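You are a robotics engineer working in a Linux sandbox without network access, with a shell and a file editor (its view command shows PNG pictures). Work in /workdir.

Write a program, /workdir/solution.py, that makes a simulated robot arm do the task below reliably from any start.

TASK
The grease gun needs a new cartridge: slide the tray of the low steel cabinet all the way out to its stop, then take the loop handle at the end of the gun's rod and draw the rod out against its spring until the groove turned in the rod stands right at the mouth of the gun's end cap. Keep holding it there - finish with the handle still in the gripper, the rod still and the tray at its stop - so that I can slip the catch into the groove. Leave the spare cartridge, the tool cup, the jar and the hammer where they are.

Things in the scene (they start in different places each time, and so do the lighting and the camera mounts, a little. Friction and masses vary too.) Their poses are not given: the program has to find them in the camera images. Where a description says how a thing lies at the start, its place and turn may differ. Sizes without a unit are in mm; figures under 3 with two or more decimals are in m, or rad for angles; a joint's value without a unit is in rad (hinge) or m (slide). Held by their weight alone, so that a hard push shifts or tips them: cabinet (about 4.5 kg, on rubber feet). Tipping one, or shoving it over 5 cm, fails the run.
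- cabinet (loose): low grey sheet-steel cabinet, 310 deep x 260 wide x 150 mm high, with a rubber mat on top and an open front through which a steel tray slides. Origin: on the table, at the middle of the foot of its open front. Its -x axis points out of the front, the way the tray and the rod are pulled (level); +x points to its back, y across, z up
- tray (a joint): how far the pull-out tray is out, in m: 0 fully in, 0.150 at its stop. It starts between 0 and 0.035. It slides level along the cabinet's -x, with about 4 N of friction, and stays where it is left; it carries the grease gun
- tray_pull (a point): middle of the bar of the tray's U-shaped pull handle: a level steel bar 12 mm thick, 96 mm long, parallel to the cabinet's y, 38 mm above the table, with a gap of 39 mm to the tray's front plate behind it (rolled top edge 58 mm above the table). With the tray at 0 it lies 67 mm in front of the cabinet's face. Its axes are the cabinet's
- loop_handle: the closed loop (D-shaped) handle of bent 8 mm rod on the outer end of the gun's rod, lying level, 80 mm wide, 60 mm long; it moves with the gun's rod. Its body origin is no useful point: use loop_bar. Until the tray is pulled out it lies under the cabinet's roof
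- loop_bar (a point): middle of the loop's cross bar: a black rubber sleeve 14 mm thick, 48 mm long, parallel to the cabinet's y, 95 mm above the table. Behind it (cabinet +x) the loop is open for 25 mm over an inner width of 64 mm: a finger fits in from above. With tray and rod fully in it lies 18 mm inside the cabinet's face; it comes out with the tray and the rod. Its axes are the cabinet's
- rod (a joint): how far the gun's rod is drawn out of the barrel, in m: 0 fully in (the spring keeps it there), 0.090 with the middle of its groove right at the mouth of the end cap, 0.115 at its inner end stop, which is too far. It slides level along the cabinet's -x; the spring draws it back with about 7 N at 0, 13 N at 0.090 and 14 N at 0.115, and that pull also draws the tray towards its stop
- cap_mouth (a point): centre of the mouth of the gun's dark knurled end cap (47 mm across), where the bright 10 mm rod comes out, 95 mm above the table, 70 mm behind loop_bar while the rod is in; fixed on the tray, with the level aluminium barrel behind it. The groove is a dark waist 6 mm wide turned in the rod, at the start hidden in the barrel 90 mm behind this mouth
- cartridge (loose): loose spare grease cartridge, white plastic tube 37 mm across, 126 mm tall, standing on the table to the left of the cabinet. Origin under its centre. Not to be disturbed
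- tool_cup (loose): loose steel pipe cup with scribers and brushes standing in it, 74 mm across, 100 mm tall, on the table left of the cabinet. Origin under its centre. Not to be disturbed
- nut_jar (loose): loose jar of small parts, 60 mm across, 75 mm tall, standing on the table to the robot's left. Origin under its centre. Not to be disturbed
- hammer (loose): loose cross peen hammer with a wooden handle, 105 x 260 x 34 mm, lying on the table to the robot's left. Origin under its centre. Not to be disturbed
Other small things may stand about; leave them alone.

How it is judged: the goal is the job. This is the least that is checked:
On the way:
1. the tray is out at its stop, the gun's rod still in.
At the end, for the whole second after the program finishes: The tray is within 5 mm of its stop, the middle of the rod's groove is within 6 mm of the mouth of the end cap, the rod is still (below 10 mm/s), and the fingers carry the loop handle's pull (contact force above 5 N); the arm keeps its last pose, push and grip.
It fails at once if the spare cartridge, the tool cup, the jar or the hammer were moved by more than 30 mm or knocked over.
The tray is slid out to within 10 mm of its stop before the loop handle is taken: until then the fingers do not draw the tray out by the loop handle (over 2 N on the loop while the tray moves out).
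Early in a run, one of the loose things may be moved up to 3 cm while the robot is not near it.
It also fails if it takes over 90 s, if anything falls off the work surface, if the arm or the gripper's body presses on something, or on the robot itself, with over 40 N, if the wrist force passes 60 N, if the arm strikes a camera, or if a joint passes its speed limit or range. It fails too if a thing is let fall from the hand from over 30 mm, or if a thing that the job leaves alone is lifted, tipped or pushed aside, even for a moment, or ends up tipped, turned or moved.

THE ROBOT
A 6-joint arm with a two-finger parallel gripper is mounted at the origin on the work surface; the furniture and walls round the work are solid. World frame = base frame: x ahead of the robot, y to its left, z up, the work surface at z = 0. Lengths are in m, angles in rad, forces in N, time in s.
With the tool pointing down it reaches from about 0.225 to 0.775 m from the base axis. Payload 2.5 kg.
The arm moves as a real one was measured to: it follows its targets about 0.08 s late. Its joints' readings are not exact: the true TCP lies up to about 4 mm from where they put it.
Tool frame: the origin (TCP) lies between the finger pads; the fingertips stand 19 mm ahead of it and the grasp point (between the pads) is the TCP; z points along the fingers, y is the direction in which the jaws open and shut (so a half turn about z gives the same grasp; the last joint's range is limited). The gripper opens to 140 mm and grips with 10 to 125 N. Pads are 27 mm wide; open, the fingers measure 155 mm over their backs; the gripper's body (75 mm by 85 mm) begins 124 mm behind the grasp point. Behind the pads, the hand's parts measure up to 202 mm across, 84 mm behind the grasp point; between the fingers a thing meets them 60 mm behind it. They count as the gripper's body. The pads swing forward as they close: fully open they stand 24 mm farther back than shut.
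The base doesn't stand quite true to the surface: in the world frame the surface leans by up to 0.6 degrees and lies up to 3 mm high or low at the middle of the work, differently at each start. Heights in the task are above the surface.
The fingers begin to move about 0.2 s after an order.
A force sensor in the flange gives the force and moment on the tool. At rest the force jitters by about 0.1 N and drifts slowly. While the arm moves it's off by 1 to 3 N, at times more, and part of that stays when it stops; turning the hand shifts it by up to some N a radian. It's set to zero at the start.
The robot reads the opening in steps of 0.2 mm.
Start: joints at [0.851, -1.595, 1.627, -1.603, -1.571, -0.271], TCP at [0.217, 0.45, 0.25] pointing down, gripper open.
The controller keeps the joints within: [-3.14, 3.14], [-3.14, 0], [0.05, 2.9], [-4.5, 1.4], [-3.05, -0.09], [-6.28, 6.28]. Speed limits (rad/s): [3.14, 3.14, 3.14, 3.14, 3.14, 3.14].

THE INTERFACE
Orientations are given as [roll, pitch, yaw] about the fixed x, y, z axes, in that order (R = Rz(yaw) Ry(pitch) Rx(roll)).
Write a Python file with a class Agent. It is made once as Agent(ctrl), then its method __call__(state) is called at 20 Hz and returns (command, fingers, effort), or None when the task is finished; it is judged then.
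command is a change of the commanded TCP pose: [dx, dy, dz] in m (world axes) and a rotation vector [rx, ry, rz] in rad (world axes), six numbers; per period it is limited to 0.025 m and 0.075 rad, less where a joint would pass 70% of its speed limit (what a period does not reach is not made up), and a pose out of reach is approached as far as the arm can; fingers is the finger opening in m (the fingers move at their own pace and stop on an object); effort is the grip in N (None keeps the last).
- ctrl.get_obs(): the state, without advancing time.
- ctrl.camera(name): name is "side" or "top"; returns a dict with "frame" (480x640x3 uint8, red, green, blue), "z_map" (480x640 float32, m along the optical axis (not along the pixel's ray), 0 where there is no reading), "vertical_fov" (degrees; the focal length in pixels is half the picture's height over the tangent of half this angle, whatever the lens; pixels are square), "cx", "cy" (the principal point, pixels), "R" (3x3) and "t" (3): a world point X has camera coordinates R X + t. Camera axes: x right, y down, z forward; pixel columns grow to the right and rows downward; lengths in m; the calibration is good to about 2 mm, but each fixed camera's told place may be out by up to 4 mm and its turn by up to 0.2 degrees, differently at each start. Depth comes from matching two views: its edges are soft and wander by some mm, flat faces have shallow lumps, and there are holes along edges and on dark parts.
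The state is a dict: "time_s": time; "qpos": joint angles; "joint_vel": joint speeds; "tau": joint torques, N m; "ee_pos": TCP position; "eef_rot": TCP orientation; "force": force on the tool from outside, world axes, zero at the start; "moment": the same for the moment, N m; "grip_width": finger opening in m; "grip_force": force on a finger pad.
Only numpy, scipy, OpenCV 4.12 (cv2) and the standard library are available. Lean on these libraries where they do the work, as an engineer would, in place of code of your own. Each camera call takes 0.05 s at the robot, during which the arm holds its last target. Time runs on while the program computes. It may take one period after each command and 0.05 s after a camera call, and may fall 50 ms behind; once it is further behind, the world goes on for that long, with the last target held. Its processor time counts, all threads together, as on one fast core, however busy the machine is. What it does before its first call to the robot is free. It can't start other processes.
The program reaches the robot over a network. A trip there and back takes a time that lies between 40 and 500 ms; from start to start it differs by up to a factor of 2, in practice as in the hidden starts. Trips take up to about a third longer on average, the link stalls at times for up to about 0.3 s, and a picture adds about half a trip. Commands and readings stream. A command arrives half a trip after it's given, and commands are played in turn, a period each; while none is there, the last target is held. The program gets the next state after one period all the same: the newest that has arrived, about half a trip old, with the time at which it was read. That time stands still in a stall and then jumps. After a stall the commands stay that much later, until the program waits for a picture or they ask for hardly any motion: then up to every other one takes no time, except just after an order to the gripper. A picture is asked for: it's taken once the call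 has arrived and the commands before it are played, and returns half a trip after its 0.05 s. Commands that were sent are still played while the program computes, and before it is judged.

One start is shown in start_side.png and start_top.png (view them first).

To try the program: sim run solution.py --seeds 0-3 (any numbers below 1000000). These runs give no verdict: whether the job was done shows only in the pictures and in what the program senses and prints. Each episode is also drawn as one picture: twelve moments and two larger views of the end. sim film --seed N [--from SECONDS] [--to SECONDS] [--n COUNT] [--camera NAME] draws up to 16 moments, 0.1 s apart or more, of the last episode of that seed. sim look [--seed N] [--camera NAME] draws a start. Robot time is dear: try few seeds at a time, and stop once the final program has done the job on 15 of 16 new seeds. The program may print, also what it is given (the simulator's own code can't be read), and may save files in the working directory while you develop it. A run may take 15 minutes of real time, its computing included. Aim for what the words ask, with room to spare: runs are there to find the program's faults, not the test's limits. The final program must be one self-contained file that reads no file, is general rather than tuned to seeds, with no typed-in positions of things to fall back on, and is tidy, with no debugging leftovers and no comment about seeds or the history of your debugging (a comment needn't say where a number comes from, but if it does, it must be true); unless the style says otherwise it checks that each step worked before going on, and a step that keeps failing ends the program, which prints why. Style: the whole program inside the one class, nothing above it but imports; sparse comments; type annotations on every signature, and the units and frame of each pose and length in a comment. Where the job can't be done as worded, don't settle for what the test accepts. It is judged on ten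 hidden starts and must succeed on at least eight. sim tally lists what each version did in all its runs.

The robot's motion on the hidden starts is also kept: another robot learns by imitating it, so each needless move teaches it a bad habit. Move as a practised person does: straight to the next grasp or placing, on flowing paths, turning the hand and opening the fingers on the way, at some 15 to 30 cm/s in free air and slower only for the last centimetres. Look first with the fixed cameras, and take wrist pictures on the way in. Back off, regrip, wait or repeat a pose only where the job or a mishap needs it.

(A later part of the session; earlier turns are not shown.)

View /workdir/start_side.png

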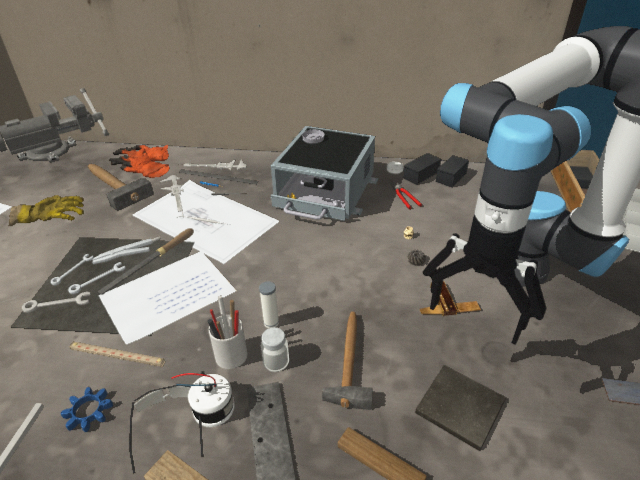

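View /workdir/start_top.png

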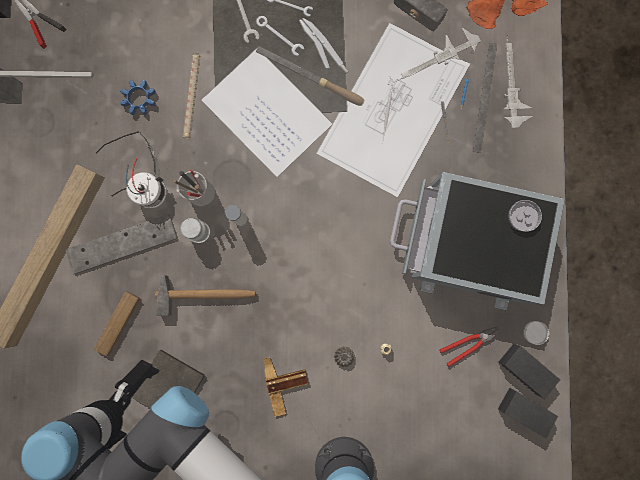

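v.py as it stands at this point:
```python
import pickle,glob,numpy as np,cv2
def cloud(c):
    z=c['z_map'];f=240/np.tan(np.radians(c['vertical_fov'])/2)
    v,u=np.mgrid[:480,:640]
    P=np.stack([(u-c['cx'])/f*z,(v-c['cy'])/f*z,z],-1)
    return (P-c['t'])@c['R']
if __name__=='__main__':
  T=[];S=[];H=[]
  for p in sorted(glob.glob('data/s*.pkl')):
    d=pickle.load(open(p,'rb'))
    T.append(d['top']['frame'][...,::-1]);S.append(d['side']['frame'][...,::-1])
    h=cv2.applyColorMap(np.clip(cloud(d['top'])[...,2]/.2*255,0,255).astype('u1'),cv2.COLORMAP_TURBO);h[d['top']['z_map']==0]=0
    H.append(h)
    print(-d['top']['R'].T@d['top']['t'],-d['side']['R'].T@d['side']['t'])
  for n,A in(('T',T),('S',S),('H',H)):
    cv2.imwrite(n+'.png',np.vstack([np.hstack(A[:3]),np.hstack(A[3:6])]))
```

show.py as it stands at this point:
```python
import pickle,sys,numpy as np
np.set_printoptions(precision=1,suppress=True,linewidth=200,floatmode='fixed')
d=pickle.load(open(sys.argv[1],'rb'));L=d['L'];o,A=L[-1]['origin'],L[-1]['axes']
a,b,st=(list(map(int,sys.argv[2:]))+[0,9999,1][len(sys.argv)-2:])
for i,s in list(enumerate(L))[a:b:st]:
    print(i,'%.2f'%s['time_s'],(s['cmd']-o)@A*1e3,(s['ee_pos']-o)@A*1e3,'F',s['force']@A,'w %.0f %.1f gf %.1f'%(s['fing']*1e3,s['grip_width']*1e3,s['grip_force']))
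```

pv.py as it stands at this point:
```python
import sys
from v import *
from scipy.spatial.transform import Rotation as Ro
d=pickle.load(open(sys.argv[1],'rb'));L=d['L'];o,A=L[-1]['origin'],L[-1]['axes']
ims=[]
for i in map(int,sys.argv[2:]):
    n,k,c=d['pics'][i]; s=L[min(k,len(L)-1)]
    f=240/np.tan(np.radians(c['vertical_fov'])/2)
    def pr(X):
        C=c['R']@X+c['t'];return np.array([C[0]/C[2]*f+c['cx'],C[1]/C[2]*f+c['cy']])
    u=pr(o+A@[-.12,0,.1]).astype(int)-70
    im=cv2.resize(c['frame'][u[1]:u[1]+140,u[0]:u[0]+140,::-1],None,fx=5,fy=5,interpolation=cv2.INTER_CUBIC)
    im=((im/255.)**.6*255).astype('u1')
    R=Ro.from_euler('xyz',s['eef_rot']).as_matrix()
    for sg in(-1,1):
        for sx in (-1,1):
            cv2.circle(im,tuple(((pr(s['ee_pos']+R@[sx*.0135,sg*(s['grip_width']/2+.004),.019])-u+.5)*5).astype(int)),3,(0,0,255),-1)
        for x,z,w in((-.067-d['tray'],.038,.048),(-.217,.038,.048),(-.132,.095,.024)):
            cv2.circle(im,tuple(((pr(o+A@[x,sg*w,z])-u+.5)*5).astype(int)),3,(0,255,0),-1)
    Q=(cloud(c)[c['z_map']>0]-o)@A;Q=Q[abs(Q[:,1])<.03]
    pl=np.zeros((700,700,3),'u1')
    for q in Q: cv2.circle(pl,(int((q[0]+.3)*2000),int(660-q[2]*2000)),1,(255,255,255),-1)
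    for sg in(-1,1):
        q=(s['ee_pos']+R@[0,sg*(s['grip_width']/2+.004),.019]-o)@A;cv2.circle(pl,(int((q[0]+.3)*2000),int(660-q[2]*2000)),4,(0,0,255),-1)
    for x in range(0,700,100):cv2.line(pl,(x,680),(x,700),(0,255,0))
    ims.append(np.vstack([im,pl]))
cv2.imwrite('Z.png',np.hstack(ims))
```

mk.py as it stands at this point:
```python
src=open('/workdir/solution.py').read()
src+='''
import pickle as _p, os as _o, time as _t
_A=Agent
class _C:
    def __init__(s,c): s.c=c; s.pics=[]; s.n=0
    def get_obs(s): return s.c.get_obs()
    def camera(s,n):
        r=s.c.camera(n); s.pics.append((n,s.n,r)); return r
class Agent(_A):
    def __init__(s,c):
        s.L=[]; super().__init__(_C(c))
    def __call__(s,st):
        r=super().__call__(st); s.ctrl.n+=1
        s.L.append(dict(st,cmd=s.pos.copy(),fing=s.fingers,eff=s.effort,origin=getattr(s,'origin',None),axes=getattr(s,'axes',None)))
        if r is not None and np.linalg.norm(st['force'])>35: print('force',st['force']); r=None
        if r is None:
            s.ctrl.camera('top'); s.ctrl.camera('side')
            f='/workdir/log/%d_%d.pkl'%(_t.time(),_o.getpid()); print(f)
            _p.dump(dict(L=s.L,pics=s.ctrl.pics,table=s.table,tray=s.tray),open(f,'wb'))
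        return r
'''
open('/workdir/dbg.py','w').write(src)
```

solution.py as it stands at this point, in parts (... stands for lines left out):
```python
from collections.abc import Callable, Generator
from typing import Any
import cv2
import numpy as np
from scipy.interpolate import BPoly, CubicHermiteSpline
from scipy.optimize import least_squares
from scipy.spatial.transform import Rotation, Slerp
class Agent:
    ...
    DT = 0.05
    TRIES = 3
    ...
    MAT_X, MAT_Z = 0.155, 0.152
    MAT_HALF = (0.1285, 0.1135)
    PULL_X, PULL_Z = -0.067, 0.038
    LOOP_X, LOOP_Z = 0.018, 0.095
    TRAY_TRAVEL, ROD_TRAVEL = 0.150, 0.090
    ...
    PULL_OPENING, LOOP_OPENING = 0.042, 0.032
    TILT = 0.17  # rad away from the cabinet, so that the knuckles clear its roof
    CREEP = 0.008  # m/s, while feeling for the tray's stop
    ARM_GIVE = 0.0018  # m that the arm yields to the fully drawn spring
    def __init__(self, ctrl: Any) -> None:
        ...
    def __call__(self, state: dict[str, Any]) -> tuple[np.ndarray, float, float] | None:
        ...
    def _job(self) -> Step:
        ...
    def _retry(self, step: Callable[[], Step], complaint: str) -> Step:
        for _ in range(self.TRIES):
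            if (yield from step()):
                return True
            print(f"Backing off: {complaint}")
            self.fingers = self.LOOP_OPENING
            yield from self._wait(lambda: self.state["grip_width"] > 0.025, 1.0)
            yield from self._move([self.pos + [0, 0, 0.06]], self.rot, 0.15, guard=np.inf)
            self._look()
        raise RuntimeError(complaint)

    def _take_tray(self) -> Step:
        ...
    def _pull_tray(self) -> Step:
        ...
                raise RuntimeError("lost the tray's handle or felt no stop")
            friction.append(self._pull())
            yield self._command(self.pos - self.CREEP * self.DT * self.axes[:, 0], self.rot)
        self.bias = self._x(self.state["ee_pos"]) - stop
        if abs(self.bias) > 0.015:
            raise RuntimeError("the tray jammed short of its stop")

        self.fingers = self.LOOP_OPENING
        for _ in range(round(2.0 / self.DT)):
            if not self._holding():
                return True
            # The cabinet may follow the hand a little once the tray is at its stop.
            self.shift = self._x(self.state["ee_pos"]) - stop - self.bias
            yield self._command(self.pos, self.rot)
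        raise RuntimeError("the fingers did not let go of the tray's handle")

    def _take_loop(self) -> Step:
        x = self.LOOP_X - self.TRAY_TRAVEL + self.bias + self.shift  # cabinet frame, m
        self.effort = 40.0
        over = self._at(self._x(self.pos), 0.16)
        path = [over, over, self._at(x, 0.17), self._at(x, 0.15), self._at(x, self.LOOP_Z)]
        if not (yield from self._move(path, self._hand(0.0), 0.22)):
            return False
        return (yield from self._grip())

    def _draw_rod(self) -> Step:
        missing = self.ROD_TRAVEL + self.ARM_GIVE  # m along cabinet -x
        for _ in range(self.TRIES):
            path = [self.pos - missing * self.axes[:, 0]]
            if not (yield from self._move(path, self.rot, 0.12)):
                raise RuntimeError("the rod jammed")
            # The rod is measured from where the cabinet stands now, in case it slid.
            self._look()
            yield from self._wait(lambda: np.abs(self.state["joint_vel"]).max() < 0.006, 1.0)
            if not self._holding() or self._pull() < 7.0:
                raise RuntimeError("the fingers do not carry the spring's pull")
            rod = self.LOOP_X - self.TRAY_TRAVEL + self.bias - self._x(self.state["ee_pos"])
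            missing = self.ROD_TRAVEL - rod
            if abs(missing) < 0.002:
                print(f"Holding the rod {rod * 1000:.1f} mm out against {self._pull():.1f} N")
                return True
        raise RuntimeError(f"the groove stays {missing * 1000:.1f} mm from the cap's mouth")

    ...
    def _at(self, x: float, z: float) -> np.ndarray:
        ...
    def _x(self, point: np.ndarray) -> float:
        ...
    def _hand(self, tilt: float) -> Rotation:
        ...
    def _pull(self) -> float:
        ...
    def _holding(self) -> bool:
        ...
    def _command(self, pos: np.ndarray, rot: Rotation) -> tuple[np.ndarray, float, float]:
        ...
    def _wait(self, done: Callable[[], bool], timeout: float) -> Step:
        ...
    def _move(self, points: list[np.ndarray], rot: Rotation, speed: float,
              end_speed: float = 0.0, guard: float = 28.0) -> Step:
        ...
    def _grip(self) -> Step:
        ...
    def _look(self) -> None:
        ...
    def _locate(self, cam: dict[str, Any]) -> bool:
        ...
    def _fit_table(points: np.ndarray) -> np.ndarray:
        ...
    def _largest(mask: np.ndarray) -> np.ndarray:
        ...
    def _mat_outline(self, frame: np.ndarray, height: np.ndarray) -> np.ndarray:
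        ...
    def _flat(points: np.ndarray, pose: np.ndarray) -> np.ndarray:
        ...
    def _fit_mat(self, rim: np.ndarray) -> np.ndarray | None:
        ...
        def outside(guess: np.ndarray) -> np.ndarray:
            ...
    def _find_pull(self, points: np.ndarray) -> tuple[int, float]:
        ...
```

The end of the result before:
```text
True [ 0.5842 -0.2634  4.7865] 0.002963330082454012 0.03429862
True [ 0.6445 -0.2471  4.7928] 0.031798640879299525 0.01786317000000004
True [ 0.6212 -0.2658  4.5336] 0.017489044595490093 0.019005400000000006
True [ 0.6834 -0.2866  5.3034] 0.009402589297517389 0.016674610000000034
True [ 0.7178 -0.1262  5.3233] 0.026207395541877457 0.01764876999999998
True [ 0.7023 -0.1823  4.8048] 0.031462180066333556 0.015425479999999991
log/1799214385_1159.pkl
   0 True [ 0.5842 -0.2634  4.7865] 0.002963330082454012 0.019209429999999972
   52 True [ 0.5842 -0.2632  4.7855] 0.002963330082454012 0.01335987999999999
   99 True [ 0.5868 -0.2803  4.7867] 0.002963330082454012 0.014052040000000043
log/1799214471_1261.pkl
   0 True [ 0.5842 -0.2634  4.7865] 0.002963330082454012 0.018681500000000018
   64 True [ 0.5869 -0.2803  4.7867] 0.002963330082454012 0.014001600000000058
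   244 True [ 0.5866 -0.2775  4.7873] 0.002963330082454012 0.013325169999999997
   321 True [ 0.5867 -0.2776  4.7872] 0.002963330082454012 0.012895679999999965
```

```bash
cd /workdir; python3 - <<'E'
s=open('solution.py').read()
s=s.replace("""        self.fingers = self.LOOP_OPENING
        for _ in range(round(2.0 / self.DT)):
            if not self._holding():
                return True
            # The cabinet may follow the hand a little once the tray is at its stop.
            self.shift = self._x(self.state["ee_pos"]) - stop - self.bias
""","""        self.fingers = self.LOOP_OPENING
        for _ in range(round(2.0 / self.DT)):
            if not self._holding():
                return True
            # The cabinet may follow the hand a little once the tray is at its stop.
            self.origin = self._at(self._x(self.state["ee_pos"]) - stop - self.bias, 0.0)
""").replace(" + self.bias + self.shift"," + self.bias")
open('solution.py','w').write(s)
from scipy.interpolate import BPoly
import numpy as np
print(BPoly(np.array([[-219,38],[-219,160],[-219,160],[-132,170],[-132,150],[-132,95]],float)[:,None],[0,1])(np.linspace(0,1,21)).round().T)
E
cat > sm.py <<'E'
import pickle,sys,numpy as np
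from solution import Agent
from v import cloud
np.set_printoptions(precision=1,suppress=True,linewidth=200,floatmode='fixed')
class C:
    def __init__(s,o): s.o=o
    def get_obs(s): return s.o
for p in sys.argv[1:]:
    d=pickle.load(open(p,'rb'));L=d['L'];a=Agent(C(L[0]));O=[]
    for n,k,c in d['pics']:
        if n=='top':
            ok=a._locate(c);O.append((k,ok,a.origin.copy(),a.axes.copy()))
    o,A=O[-1][2:]
    Q=(cloud(d['pics'][-2][2])[d['pics'][-2][2]['z_map']>0]-o)@A
    Q0=(cloud(d['pics'][0][2])[d['pics'][0][2]['z_map']>0]-o)@A
    ob=Q0[(Q0[:,0]<-.15)&(abs(Q0[:,1])<.06)&(Q0[:,2]>.03)&(Q0[:,2]<.2)]
    print(p,'yaw %.0f tray %.1f T %.1f'%(np.degrees(np.arctan2(A[1,0],A[0,0])),d['tray']*1e3,L[-1]['time_s']),o*1e3,'bias %.1f'%(d['bias']*1e3),'obst',np.round(np.sort(ob[:,0])[-5]*1e3) if len(ob)>5 else None)
    print('   looks',[(k,ok,((x-o)@A*1e3)[:2].round(1).tolist()) for k,ok,x,_ in O[:-2]])
    h=np.array([s['grip_force']>5 for s in L]);on=np.flatnonzero(h[1:]&~h[:-1])+1
    for i in on:
        j=i-9;print('   close',' '.join('%.0f:%.1f'%(s['grip_width']*1e3,(s['force']-L[j]['force'])@A[:,0]) for s in L[j:i+5]),'| Fyz',((L[i+3]['force']-L[j]['force'])@A)[1:])
    off=np.flatnonzero(~h[1:]&h[:-1])
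    if len(off):
        F=np.array([(s['force']-L[on[0]-9]['force'])@A for s in L[on[0]:off[0]+1]]);print('   pull med',np.median(F,0),'absmax',abs(F).max(0),'dur %.1f'%(len(F)*.05))
E
sed -i 's/tray=s.tray)/tray=s.tray,bias=s.bias)/' mk.py; python3 mk.py; mkdir -p old; mv log/* old; sim run dbg.py --seeds 1-4; python3 sm.py log/*
```

```text
[[-219. -219. -218. -217. -214. -210. -205. -199. -191. -184. -176. -167.
  -160. -152. -146. -141. -137. -134. -133. -132. -132.]
 [  38.   66.   88.  106.  120.  132.  140.  147.  151.  154.  156.  156.
   155.  152.  148.  143.  137.  129.  119.  108.   95.]]
seed 1: ran (15.92 s)
  peaks (forces smoothed over 0.04 s; joint_speed as a share of its limit): {'wrist_N': 20.1, 'joint_speed': 0.22}
  printed:
    Holding the rod 90.8 mm out against 12.2 N
    /workdir/log/1799214683_1335.pkl
seed 2: ran (15.39 s)
  peaks (forces smoothed over 0.04 s; joint_speed as a share of its limit): {'wrist_N': 21.45, 'joint_speed': 0.16}
  printed:
    Holding the rod 90.5 mm out against 12.0 N
    /workdir/log/1799214683_1337.pkl
seed 3: ran (16.23 s)
  peaks (forces smoothed over 0.04 s; joint_speed as a share of its limit): {'wrist_N': 17.64, 'joint_speed': 0.16}
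  printed:
    Holding the rod 89.8 mm out against 11.5 N
    /workdir/log/1799214682_1340.pkl
seed 4: ran (16.07 s)
  peaks (forces smoothed over 0.04 s; joint_speed as a share of its limit): {'wrist_N': 15.83, 'joint_speed': 0.15}
  printed:
    Holding the rod 90.0 mm out against 10.6 N
    /workdir/log/1799214685_1339.pkl
seed 1 drawn, picture: /workdir/pics/film_13_1.png
seed 2 drawn, picture: /workdir/pics/film_13_2.png
seed 3 drawn, picture: /workdir/pics/film_13_3.png
seed 4 drawn, picture: /workdir/pics/film_13_4.png
4 run
log/1799214682_1340.pkl yaw -85 tray 31.8 T 13.6 [652.9 -98.4   0.8] bias -1.2 obst -364.0
   looks [(0, True, [-7.4, -20.3]), (62, True, [2.5, -0.0]), (62, True, [2.5, 0.0])]
   close 42:0.0 42:0.3 42:0.3 42:0.4 41:0.2 31:0.2 24:0.3 23:0.5 17:-3.5 11:3.8 11:-1.8 11:-1.9 11:-1.9 11:-1.8 | Fyz [ 1.4 -1.7]
   close 32:0.0 32:-0.2 32:0.0 32:-0.0 32:0.2 28:-0.1 23:0.2 19:0.1 15:3.1 12:3.3 12:3.2 12:2.9 12:3.0 12:3.0 | Fyz [-0.9  2.1]
   pull med [5.3 0.0 1.3] absmax [18.6  3.3  5.3] dur 3.0
log/1799214683_1335.pkl yaw -56 tray 9.4 T 13.4 [ 618.7 -166.1   -1.1] bias 4.8 obst -712.0
   looks [(0, True, [-18.8, -13.3]), (64, True, [2.3, 0.1]), (64, True, [2.4, 0.1])]
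   close 42:0.0 42:-0.9 42:-0.9 42:-0.8 42:-0.7 38:-0.8 32:-0.7 23:-0.9 17:3.8 11:-12.9 11:-0.3 11:-0.0 11:0.1 11:-0.0 | Fyz [-1.0  7.2]
   close 32:0.0 32:0.6 32:0.6 32:0.6 32:0.6 32:0.6 24:0.9 20:0.4 17:0.9 13:6.0 12:3.9 12:3.7 12:4.0 12:3.8 | Fyz [0.2 0.1]
   pull med [ 6.1 -1.0  3.0] absmax [20.6  3.4 13.2] dur 2.5
log/1799214683_1337.pkl yaw -100 tray 17.5 T 12.9 [ 663.7 -101.9    2.9] bias 3.8 obst -383.0
   looks [(0, True, [14.0, -12.7]), (68, True, [0.7, -0.2]), (68, True, [0.7, -0.2])]
   close 42:0.0 42:-0.4 42:-0.3 42:-0.7 40:-0.7 33:-0.8 29:-0.7 23:-0.9 17:3.7 11:1.9 11:2.0 11:2.0 11:1.9 11:2.0 | Fyz [-1.6  4.9]
   close 32:0.0 32:0.7 32:0.9 32:1.1 32:1.2 31:1.4 21:1.3 17:1.0 15:6.0 12:5.3 12:5.0 12:5.0 12:5.0 12:5.1 | Fyz [-1.9  2.4]
   pull med [ 5.4 -1.9  4.8] absmax [21.6  4.4  6.2] dur 2.5
log/1799214685_1339.pkl yaw -85 tray 31.5 T 13.5 [706.4 -33.9  -2.7] bias 3.2 obst -277.0
   looks [(0, True, [-7.6, -17.7]), (62, True, [2.6, -0.1]), (62, True, [2.6, -0.1])]
   close 42:0.0 42:0.5 42:0.6 42:0.7 42:0.7 35:0.7 29:0.9 22:0.8 17:5.5 11:-0.7 11:3.3 11:2.9 11:3.1 11:3.2 | Fyz [-2.3  3.9]
   close 32:0.0 32:-0.1 32:-0.1 32:-0.1 32:-0.3 32:-0.5 32:-0.3 25:-0.5 21:-0.2 12:2.1 12:2.3 12:2.4 12:2.2 12:2.1 | Fyz [-0.6  2.2]
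   pull med [ 6.0 -3.4  3.8] absmax [16.7  5.7  6.4] dur 2.5
```

View /workdir/pics/film_13_4.png

```bash
cd /workdir; python3 show.py log/*1335.pkl 76 215; python3 pv.py log/*1339.pkl 0 -2 -1; sim look --seed 10; ls pics
```

View /workdir/Z.png

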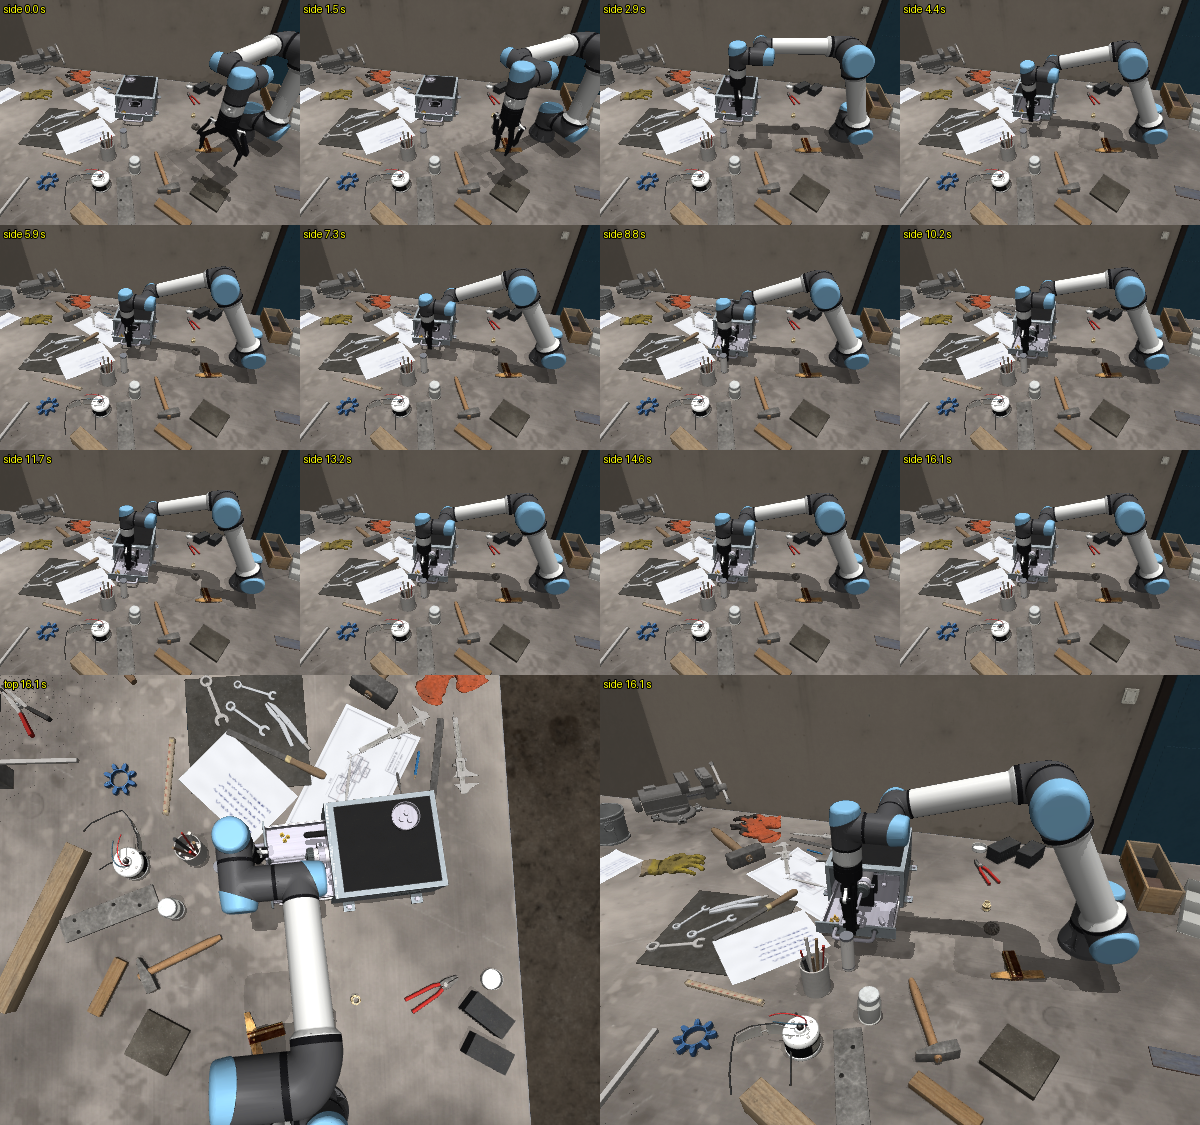

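```text
76 5.41 [-76.2  -0.0  59.2] [-114.9  -11.6   99.3] F [-2.0 -3.4  0.7] w 42 42.1 gf 0.0
77 5.48 [-75.5   0.1  53.4] [-111.1  -10.4   98.6] F [-2.6 -3.0  0.8] w 42 42.1 gf 0.0
78 5.53 [-75.0   0.1  48.3] [-108.4   -9.5   98.1] F [-2.7 -2.3  1.6] w 42 42.1 gf 0.0
79 5.58 [-74.6   0.1  44.0] [-103.9   -8.0   97.0] F [-2.3 -2.7  1.2] w 42 42.1 gf 0.0
80 5.63 [-74.3   0.1  40.8] [-98.6  -6.3  95.3] F [-2.2 -2.1  1.6] w 42 42.1 gf 0.0
81 5.69 [-74.1   0.1  38.7] [-92.1  -4.3  92.0] F [-1.4 -2.8  1.2] w 42 42.1 gf 0.0
82 5.74 [-74.0   0.1  38.0] [-86.9  -2.7  87.8] F [-1.7 -2.4  1.8] w 42 42.1 gf 0.0
83 5.79 [-74.0   0.1  38.0] [-82.8  -1.6  82.4] F [-1.0 -2.4  1.0] w 36 42.1 gf 0.0
84 5.84 [-74.0   0.1  38.0] [-79.9  -0.8  76.0] F [-0.9 -2.2  1.3] w 29 42.1 gf 0.0
85 5.89 [-74.0   0.1  38.0] [-78.0  -0.4  69.4] F [-1.7 -2.5  0.2] w 23 42.1 gf 0.0
86 5.92 [-74.0   0.1  38.0] [-77.1  -0.2  65.0] F [-2.5 -2.6  0.0] w 16 42.1 gf 0.0
87 5.97 [-74.0   0.1  38.0] [-76.2  -0.1  58.7] F [-2.1 -4.0  0.5] w 10 42.1 gf 0.0
88 6.04 [-74.0   0.1  38.0] [-75.3  -0.0  51.2] F [-0.8 -2.5  1.0] w 0 42.1 gf 0.0
89 6.09 [-74.0   0.1  38.0] [-74.9  -0.0  46.5] F [-1.8 -2.0  0.4] w 0 42.1 gf 0.0
90 6.14 [-74.0   0.1  38.0] [-74.6  -0.0  42.7] F [-2.0 -2.5  0.1] w 0 42.1 gf 0.0
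91 6.17 [-74.0   0.1  38.0] [-74.4  -0.0  41.3] F [-1.4 -3.0  0.4] w 0 42.1 gf 0.0
92 6.22 [-74.0   0.1  38.0] [-74.2  -0.0  39.1] F [-2.3 -2.7  0.7] w 0 42.1 gf 0.0
93 6.27 [-74.0   0.1  38.0] [-74.2  -0.0  38.1] F [-2.2 -3.0  0.6] w 0 42.1 gf 0.0
94 6.32 [-74.0   0.1  38.0] [-74.1   0.0  37.9] F [-2.1 -3.1  0.4] w 0 42.1 gf 0.0
95 6.37 [-74.0   0.1  38.0] [-74.0   0.1  37.9] F [-2.1 -3.2  0.6] w 0 42.1 gf 0.0
96 6.42 [-74.0   0.1  38.0] [-74.0   0.1  38.0] F [-2.2 -2.7  1.0] w 0 38.0 gf 0.0
97 6.47 [-74.0   0.1  38.0] [-74.0   0.1  38.0] F [-2.1 -2.7  0.9] w 0 31.7 gf 0.0
98 6.54 [-74.0   0.1  38.0] [-74.0   0.1  38.0] F [-2.3 -3.1  0.8] w 0 23.5 gf 0.0
99 6.59 [-74.0   0.1  38.0] [-73.3   0.1  38.4] F [ 2.4 -3.6  1.0] w 0 17.2 gf 1.1
100 6.64 [-74.7   0.1  38.0] [-73.0   0.2  38.7] F [-14.3  -6.4  13.6] w 0 11.0 gf 14.1
101 6.69 [-76.8   0.1  38.0] [-73.4   0.1  38.7] F [-1.7 -4.3  8.0] w 0 11.0 gf 14.5
102 6.74 [-80.2   0.1  38.0] [-73.4   0.2  38.7] F [-1.4 -4.2  7.6] w 0 11.0 gf 14.5
103 6.78 [-84.6   0.1  38.0] [-73.4   0.1  38.7] F [-1.3 -4.1  7.6] w 0 11.0 gf 14.5
104 6.83 [-90.1   0.1  38.0] [-73.4   0.1  38.7] F [-1.4 -4.2  7.8] w 0 11.0 gf 14.5
105 6.88 [-96.4   0.1  38.0] [-73.4   0.1  38.7] F [-1.6 -4.1  7.5] w 0 11.0 gf 14.5
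106 6.93 [-103.4    0.1   38.0] [-73.4   0.2  38.7] F [-1.5 -4.2  7.3] w 0 11.0 gf 14.5
107 6.98 [-111.1    0.1   38.0] [-73.4   0.1  38.7] F [-1.4 -4.2  7.2] w 0 11.0 gf 14.5
108 7.03 [-119.2    0.1   38.0] [-73.4   0.2  38.7] F [-1.3 -4.0  7.4] w 0 11.0 gf 14.5
109 7.08 [-127.6    0.1   38.0] [-73.4   0.2  38.7] F [-0.9 -4.1  7.7] w 0 11.0 gf 14.5
110 7.12 [-136.3    0.1   38.0] [-73.6   0.2  38.7] F [ 1.3 -3.3  5.4] w 0 11.0 gf 14.5
111 7.17 [-145.0    0.1   38.0] [-74.2   0.2  38.7] F [ 3.7 -2.2  3.0] w 0 11.0 gf 14.5
112 7.22 [-153.7    0.1   38.0] [-76.2   0.2  38.7] F [ 4.3 -1.9  3.2] w 0 11.0 gf 14.6
113 7.28 [-162.2    0.1   38.0] [-80.1   0.1  38.6] F [ 5.5 -2.4  2.5] w 0 11.0 gf 14.6
114 7.33 [-170.4    0.1   38.0] [-84.6   0.1  38.6] F [ 5.1 -3.0  2.7] w 0 11.0 gf 14.5
115 7.38 [-178.2    0.2   38.0] [-91.0   0.1  38.6] F [ 5.2 -3.2  2.2] w 0 11.0 gf 14.5
116 7.43 [-185.4    0.2   38.0] [-97.5   0.1  38.6] F [ 4.8 -2.3  1.8] w 0 11.0 gf 14.5
117 7.47 [-191.9    0.2   38.0] [-102.2    0.1   38.6] F [ 5.8 -2.6  2.6] w 0 11.0 gf 14.5
118 7.52 [-197.6    0.2   38.0] [-109.7    0.1   38.6] F [ 4.5 -3.4  3.6] w 0 11.0 gf 14.6
119 7.57 [-202.4    0.2   38.0] [-117.7    0.1   38.6] F [ 5.0 -3.8  1.9] w 0 11.0 gf 14.5
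120 7.64 [-206.0    0.2   38.0] [-130.4    0.1   38.6] F [ 5.2 -4.0  3.0] w 0 11.0 gf 14.6
121 7.69 [-208.5    0.2   38.0] [-139.0    0.2   38.6] F [ 5.2 -4.4  3.3] w 0 11.0 gf 14.7
122 7.72 [-209.6    0.2   38.0] [-144.8    0.2   38.6] F [ 5.6 -3.6  3.2] w 0 11.0 gf 14.6
123 7.78 [-210.0    0.2   38.0] [-153.5    0.2   38.6] F [ 4.9 -4.3  4.0] w 0 11.0 gf 14.6
124 7.83 [-210.4    0.2   38.0] [-161.9    0.2   38.6] F [ 3.0 -4.4  4.5] w 0 11.0 gf 14.6
125 7.89 [-210.8    0.2   38.0] [-172.7    0.2   38.6] F [ 4.3 -4.3  3.0] w 0 11.0 gf 14.6
126 7.94 [-211.2    0.2   38.0] [-180.2    0.2   38.6] F [ 4.9 -4.1  4.9] w 0 11.0 gf 14.6
127 7.98 [-211.6    0.2   38.0] [-186.0    0.2   38.6] F [ 3.9 -4.8  5.2] w 0 11.0 gf 14.7
128 8.03 [-212.0    0.2   38.0] [-192.3    0.2   38.6] F [ 2.2 -5.2  5.3] w 0 11.0 gf 14.8
129 8.07 [-212.4    0.2   38.0] [-196.0    0.2   38.5] F [ 1.5 -5.0  4.7] w 0 11.0 gf 14.7
130 8.12 [-212.8    0.2   38.0] [-200.8    0.2   38.5] F [ 2.4 -4.8  5.3] w 0 11.0 gf 14.7
131 8.17 [-213.2    0.2   38.0] [-204.5    0.2   38.6] F [ 3.1 -4.5  4.8] w 0 11.0 gf 14.7
132 8.24 [-213.6    0.2   38.0] [-207.9    0.2   38.5] F [ 1.6 -4.8  4.4] w 0 11.0 gf 14.8
133 8.29 [-214.0    0.2   38.0] [-208.8    0.2   38.5] F [ 2.6 -5.1  4.9] w 0 11.0 gf 14.8
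134 8.31 [-214.4    0.2   38.0] [-209.0    0.2   38.5] F [ 2.9 -4.9  4.6] w 0 11.0 gf 14.8
135 8.34 [-214.8    0.2   38.0] [-209.2    0.2   38.5] F [ 4.0 -4.5  4.4] w 0 11.0 gf 14.8
136 8.39 [-215.2    0.2   38.0] [-209.6    0.2   38.5] F [ 5.2 -4.5  4.7] w 0 11.0 gf 14.8
137 8.47 [-215.2    0.2   38.0] [-209.8    0.2   38.7] F [ 9.3 -3.9  1.9] w 32 11.0 gf 14.7
138 8.53 [-215.2    0.2   38.0] [-209.9    0.2   38.7] F [11.8 -3.6  0.5] w 32 11.0 gf 14.7
139 8.57 [-215.2    0.2   38.0] [-210.1    0.2   38.8] F [14.5 -3.5 -0.6] w 32 11.0 gf 14.7
140 8.62 [-215.2    0.2   38.0] [-210.2    0.2   38.8] F [16.9 -2.8 -1.5] w 32 11.0 gf 14.8
141 8.68 [-215.2    0.2   38.0] [-210.3    0.2   38.9] F [19.2 -2.8 -2.7] w 32 11.0 gf 14.8
142 8.72 [-215.2    0.2   38.0] [-210.5    0.2   38.9] F [19.0 -2.6 -3.2] w 32 11.0 gf 14.8
143 8.78 [-215.2    0.2   38.0] [-211.0    0.2   38.9] F [18.2 -2.8 -2.6] w 32 11.0 gf 14.8
144 8.82 [-215.2    0.2   38.0] [-211.3    0.2   38.9] F [18.7 -3.1 -2.2] w 32 11.0 gf 14.8
145 8.87 [-215.2    0.2   38.0] [-211.7    0.2   38.9] F [18.4 -3.2 -2.1] w 32 11.0 gf 14.8
146 8.93 [-215.2    0.2   38.0] [-212.2    0.2   38.9] F [18.2 -3.2 -2.6] w 32 11.0 gf 14.8
147 8.98 [-215.2    0.2   38.0] [-212.5    0.2   38.9] F [17.7 -3.0 -2.3] w 32 11.0 gf 14.8
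148 9.03 [-215.2    0.2   38.0] [-212.5    0.2   38.9] F [18.7 -2.9 -2.5] w 32 11.0 gf 14.8
149 9.07 [-215.2    0.2   38.0] [-212.5    0.2   38.9] F [18.0 -3.0 -2.5] w 32 11.0 gf 14.8
150 9.12 [-215.2    0.2   38.7] [-212.7    0.2   38.8] F [ 4.3 -3.8  1.8] w 32 13.3 gf 2.3
151 9.20 [-215.2    0.2   40.7] [-215.0    0.1   38.0] F [-0.7 -2.3  0.3] w 32 31.1 gf 0.0
152 9.25 [-215.2    0.2   44.0] [-215.1    0.1   38.0] F [-0.6 -2.1  0.4] w 32 32.0 gf 0.0
153 9.28 [-215.2    0.2   48.4] [-215.2    0.2   38.0] F [-0.7 -2.2  0.3] w 32 32.0 gf 0.0
154 9.33 [-215.2    0.2   53.9] [-215.2    0.2   38.0] F [-0.6 -2.3  0.4] w 32 32.0 gf 0.0
155 9.38 [-215.1    0.2   60.3] [-215.2    0.2   38.0] F [-0.7 -2.7  0.4] w 32 32.0 gf 0.0
156 9.43 [-215.1    0.2   67.6] [-215.2    0.2   38.0] F [-0.6 -2.2  0.3] w 32 32.0 gf 0.0
157 9.48 [-214.9    0.2   75.6] [-215.2    0.2   38.0] F [-0.8 -2.3  0.5] w 32 32.0 gf 0.0
158 9.53 [-214.6    0.2   84.4] [-215.2    0.2   38.0] F [-0.6 -2.6  0.3] w 32 32.0 gf 0.0
159 9.58 [-214.1    0.2   93.7] [-215.2    0.2   38.0] F [-0.8 -2.6  0.2] w 32 32.0 gf 0.0
160 9.63 [-213.2    0.2  103.6] [-215.2    0.1   38.3] F [-0.7 -2.4 -0.3] w 32 32.0 gf 0.0
161 9.67 [-211.6    0.2  113.7] [-215.3    0.1   38.9] F [-0.4 -2.2 -0.3] w 32 32.0 gf 0.0
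162 9.72 [-209.1    0.2  124.0] [-215.3    0.0   40.9] F [-0.8 -2.3 -0.2] w 32 32.0 gf 0.0
163 9.76 [-205.0    0.2  134.0] [-215.3    0.0   43.4] F [-0.8 -2.7 -0.2] w 32 32.0 gf 0.0
164 9.81 [-198.7    0.2  143.0] [-215.3    0.0   47.5] F [-0.2 -2.8  0.1] w 32 32.0 gf 0.0
165 9.86 [-190.2    0.2  149.9] [-215.3    0.1   52.7] F [-0.3 -2.6 -0.9] w 32 32.0 gf 0.0
166 9.89 [-180.1    0.2  154.1] [-215.2    0.1   56.7] F [-0.6 -2.7 -1.0] w 32 32.0 gf 0.0
167 9.94 [-169.5    0.1  155.9] [-215.1    0.1   63.5] F [-0.7 -2.8 -1.4] w 32 32.0 gf 0.0
168 9.99 [-158.9    0.1  155.3] [-215.0    0.1   71.1] F [-1.0 -2.6 -1.6] w 32 32.0 gf 0.0
169 10.09 [-149.1    0.1  152.5] [-214.3    0.2   88.5] F [-0.6 -1.7 -0.7] w 32 32.0 gf 0.0
170 10.14 [-140.7    0.1  147.3] [-213.6    0.2   98.0] F [ 0.3 -2.1  0.4] w 32 32.0 gf 0.0
171 10.19 [-134.6    0.1  140.3] [-212.3    0.2  108.0] F [-2.0 -1.6  0.8] w 32 32.0 gf 0.0
172 10.24 [-130.9    0.1  132.3] [-210.3    0.3  118.2] F [-1.5 -2.5  0.9] w 32 32.0 gf 0.0
173 10.29 [-129.0    0.1  124.5] [-206.9    0.3  128.3] F [-0.4 -1.6  0.6] w 32 32.0 gf 0.0
174 10.34 [-128.1    0.1  117.3] [-201.7    0.4  137.8] F [-0.7 -2.2  1.1] w 32 32.0 gf 0.0
175 10.36 [-127.7    0.1  110.9] [-199.5    0.4  140.6] F [-1.2 -1.8  1.1] w 32 32.0 gf 0.0
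176 10.36 [-127.6    0.1  105.4] [-199.5    0.4  140.6] F [-1.2 -1.8  1.1] w 32 32.0 gf 0.0
177 10.40 [-127.5    0.1  101.0] [-193.0    0.5  146.9] F [-1.5 -2.1  0.9] w 32 32.0 gf 0.0
178 10.45 [-127.5    0.1   97.7] [-183.7    0.5  152.2] F [-1.7 -2.2  3.1] w 32 32.0 gf 0.0
179 10.58 [-127.5    0.1   95.7] [-156.2    0.5  154.4] F [-0.7 -1.8  1.0] w 32 32.0 gf 0.0
180 10.61 [-127.5    0.1   95.0] [-151.4    0.4  152.9] F [ 0.8 -1.6  0.4] w 32 32.0 gf 0.0
181 10.66 [-127.5    0.1   95.0] [-142.8    0.4  148.3] F [ 0.4 -3.1  1.4] w 28 32.0 gf 0.0
182 10.71 [-127.5    0.1   95.0] [-136.3    0.3  141.8] F [ 0.9 -2.8  1.7] w 23 32.0 gf 0.0
183 10.79 [-127.5    0.1   95.0] [-130.3    0.1  128.9] F [-0.8 -2.2  0.2] w 19 32.0 gf 0.0
184 10.84 [-127.5    0.1   95.0] [-128.7    0.1  121.4] F [-1.3 -2.5  0.1] w 14 32.0 gf 0.0
185 10.87 [-127.5    0.1   95.0] [-128.3    0.0  117.8] F [-1.1 -3.1  0.1] w 10 32.0 gf 0.0
186 10.92 [-127.5    0.1   95.0] [-127.9    0.0  111.4] F [-0.9 -2.0 -0.2] w 0 32.0 gf 0.0
187 10.97 [-127.5    0.1   95.0] [-127.7    0.0  105.9] F [-1.1 -2.3  0.6] w 0 32.0 gf 0.0
188 11.02 [-127.5    0.1   95.0] [-127.6    0.0  101.5] F [-0.8 -2.4 -0.2] w 0 32.0 gf 0.0
189 11.07 [-127.5    0.1   95.0] [-127.7    0.0   98.2] F [-1.1 -2.7 -0.2] w 0 32.0 gf 0.0
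190 11.15 [-127.5    0.1   95.0] [-127.6    0.0   95.4] F [-0.5 -2.5 -1.1] w 0 32.0 gf 0.0
191 11.20 [-127.5    0.1   95.0] [-127.6    0.0   95.0] F [-0.5 -2.5 -0.0] w 0 32.0 gf 0.0
192 11.20 [-127.5    0.1   95.0] [-127.6    0.0   95.0] F [-0.5 -2.5 -0.0] w 0 32.0 gf 0.0
193 11.25 [-127.5    0.1   95.0] [-127.6    0.1   94.9] F [-0.5 -2.6  0.1] w 0 32.0 gf 0.0
194 11.30 [-127.5    0.1   95.0] [-127.5    0.1   95.0] F [-0.6 -2.8 -0.1] w 0 32.0 gf 0.0
195 11.38 [-127.5    0.1   95.0] [-127.5    0.1   95.0] F [-0.3 -2.5  0.1] w 0 23.9 gf 0.0
196 11.43 [-127.5    0.1   95.0] [-127.5    0.1   95.0] F [-0.7 -2.8  0.0] w 0 19.6 gf 0.0
197 11.47 [-127.5    0.1   95.0] [-127.5    0.1   95.0] F [-0.3 -2.4 -0.1] w 0 16.6 gf 0.0
198 11.52 [-128.0    0.1   95.0] [-127.2    0.1   95.1] F [ 4.8 -1.9  0.8] w 0 12.7 gf 21.6
199 11.57 [-129.5    0.1   95.0] [-127.1    0.1   95.2] F [ 2.8 -2.6 -0.2] w 0 11.7 gf 39.0
200 11.62 [-131.8    0.1   95.0] [-127.1    0.1   95.2] F [ 2.5 -2.6  0.1] w 0 11.7 gf 39.0
201 11.67 [-134.9    0.1   95.0] [-127.1    0.1   95.2] F [ 2.8 -2.5 -0.0] w 0 11.7 gf 39.0
202 11.72 [-138.7    0.1   95.0] [-127.1    0.1   95.2] F [ 2.7 -2.5  0.3] w 0 11.7 gf 39.0
203 11.78 [-143.0    0.1   95.0] [-127.1    0.1   95.2] F [ 2.6 -2.2  0.2] w 0 11.7 gf 39.0
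204 11.83 [-147.9    0.1   95.0] [-127.1    0.1   95.2] F [ 2.6 -2.5  0.2] w 0 11.7 gf 39.0
205 11.88 [-153.1    0.1   95.0] [-127.1    0.1   95.2] F [ 2.6 -2.4  0.1] w 0 11.7 gf 39.0
206 11.94 [-158.7    0.1   95.0] [-127.1    0.1   95.2] F [ 2.7 -2.5  0.2] w 0 11.7 gf 39.0
207 11.99 [-164.5    0.1   95.0] [-127.1    0.1   95.2] F [ 3.6 -2.3  0.2] w 0 11.7 gf 39.0
208 12.04 [-170.4    0.1   95.0] [-127.3    0.2   95.2] F [ 6.9 -1.3 -1.8] w 0 11.7 gf 38.9
209 12.08 [-176.4    0.2   95.0] [-127.8    0.2   95.3] F [ 8.6 -0.9 -3.3] w 0 11.7 gf 38.9
210 12.13 [-182.4    0.2   95.0] [-129.4    0.1   95.2] F [ 8.4 -0.8 -3.3] w 0 11.7 gf 38.9
211 12.18 [-188.2    0.2   95.0] [-131.4    0.1   95.2] F [ 8.2 -0.9 -3.9] w 0 11.7 gf 38.9
212 12.22 [-193.7    0.2   95.0] [-134.4    0.1   95.2] F [ 8.0 -0.7 -3.0] w 0 11.7 gf 38.8
213 12.28 [-199.0    0.2   95.0] [-138.2    0.1   95.2] F [ 8.8 -0.5 -4.5] w 0 11.7 gf 38.8
214 12.33 [-203.8    0.2   95.0] [-143.3    0.1   95.2] F [10.7 -0.5 -5.0] w 0 11.7 gf 38.8
picture: /workdir/pics/look_2.png
film_13_1.png
film_13_2.png
film_13_3.png
film_13_4.png
film_7_0.png
film_8_0.png
film_9_0.png
look_2.png
part_0_0.png
part_1_0.png
part_2_0.png
```

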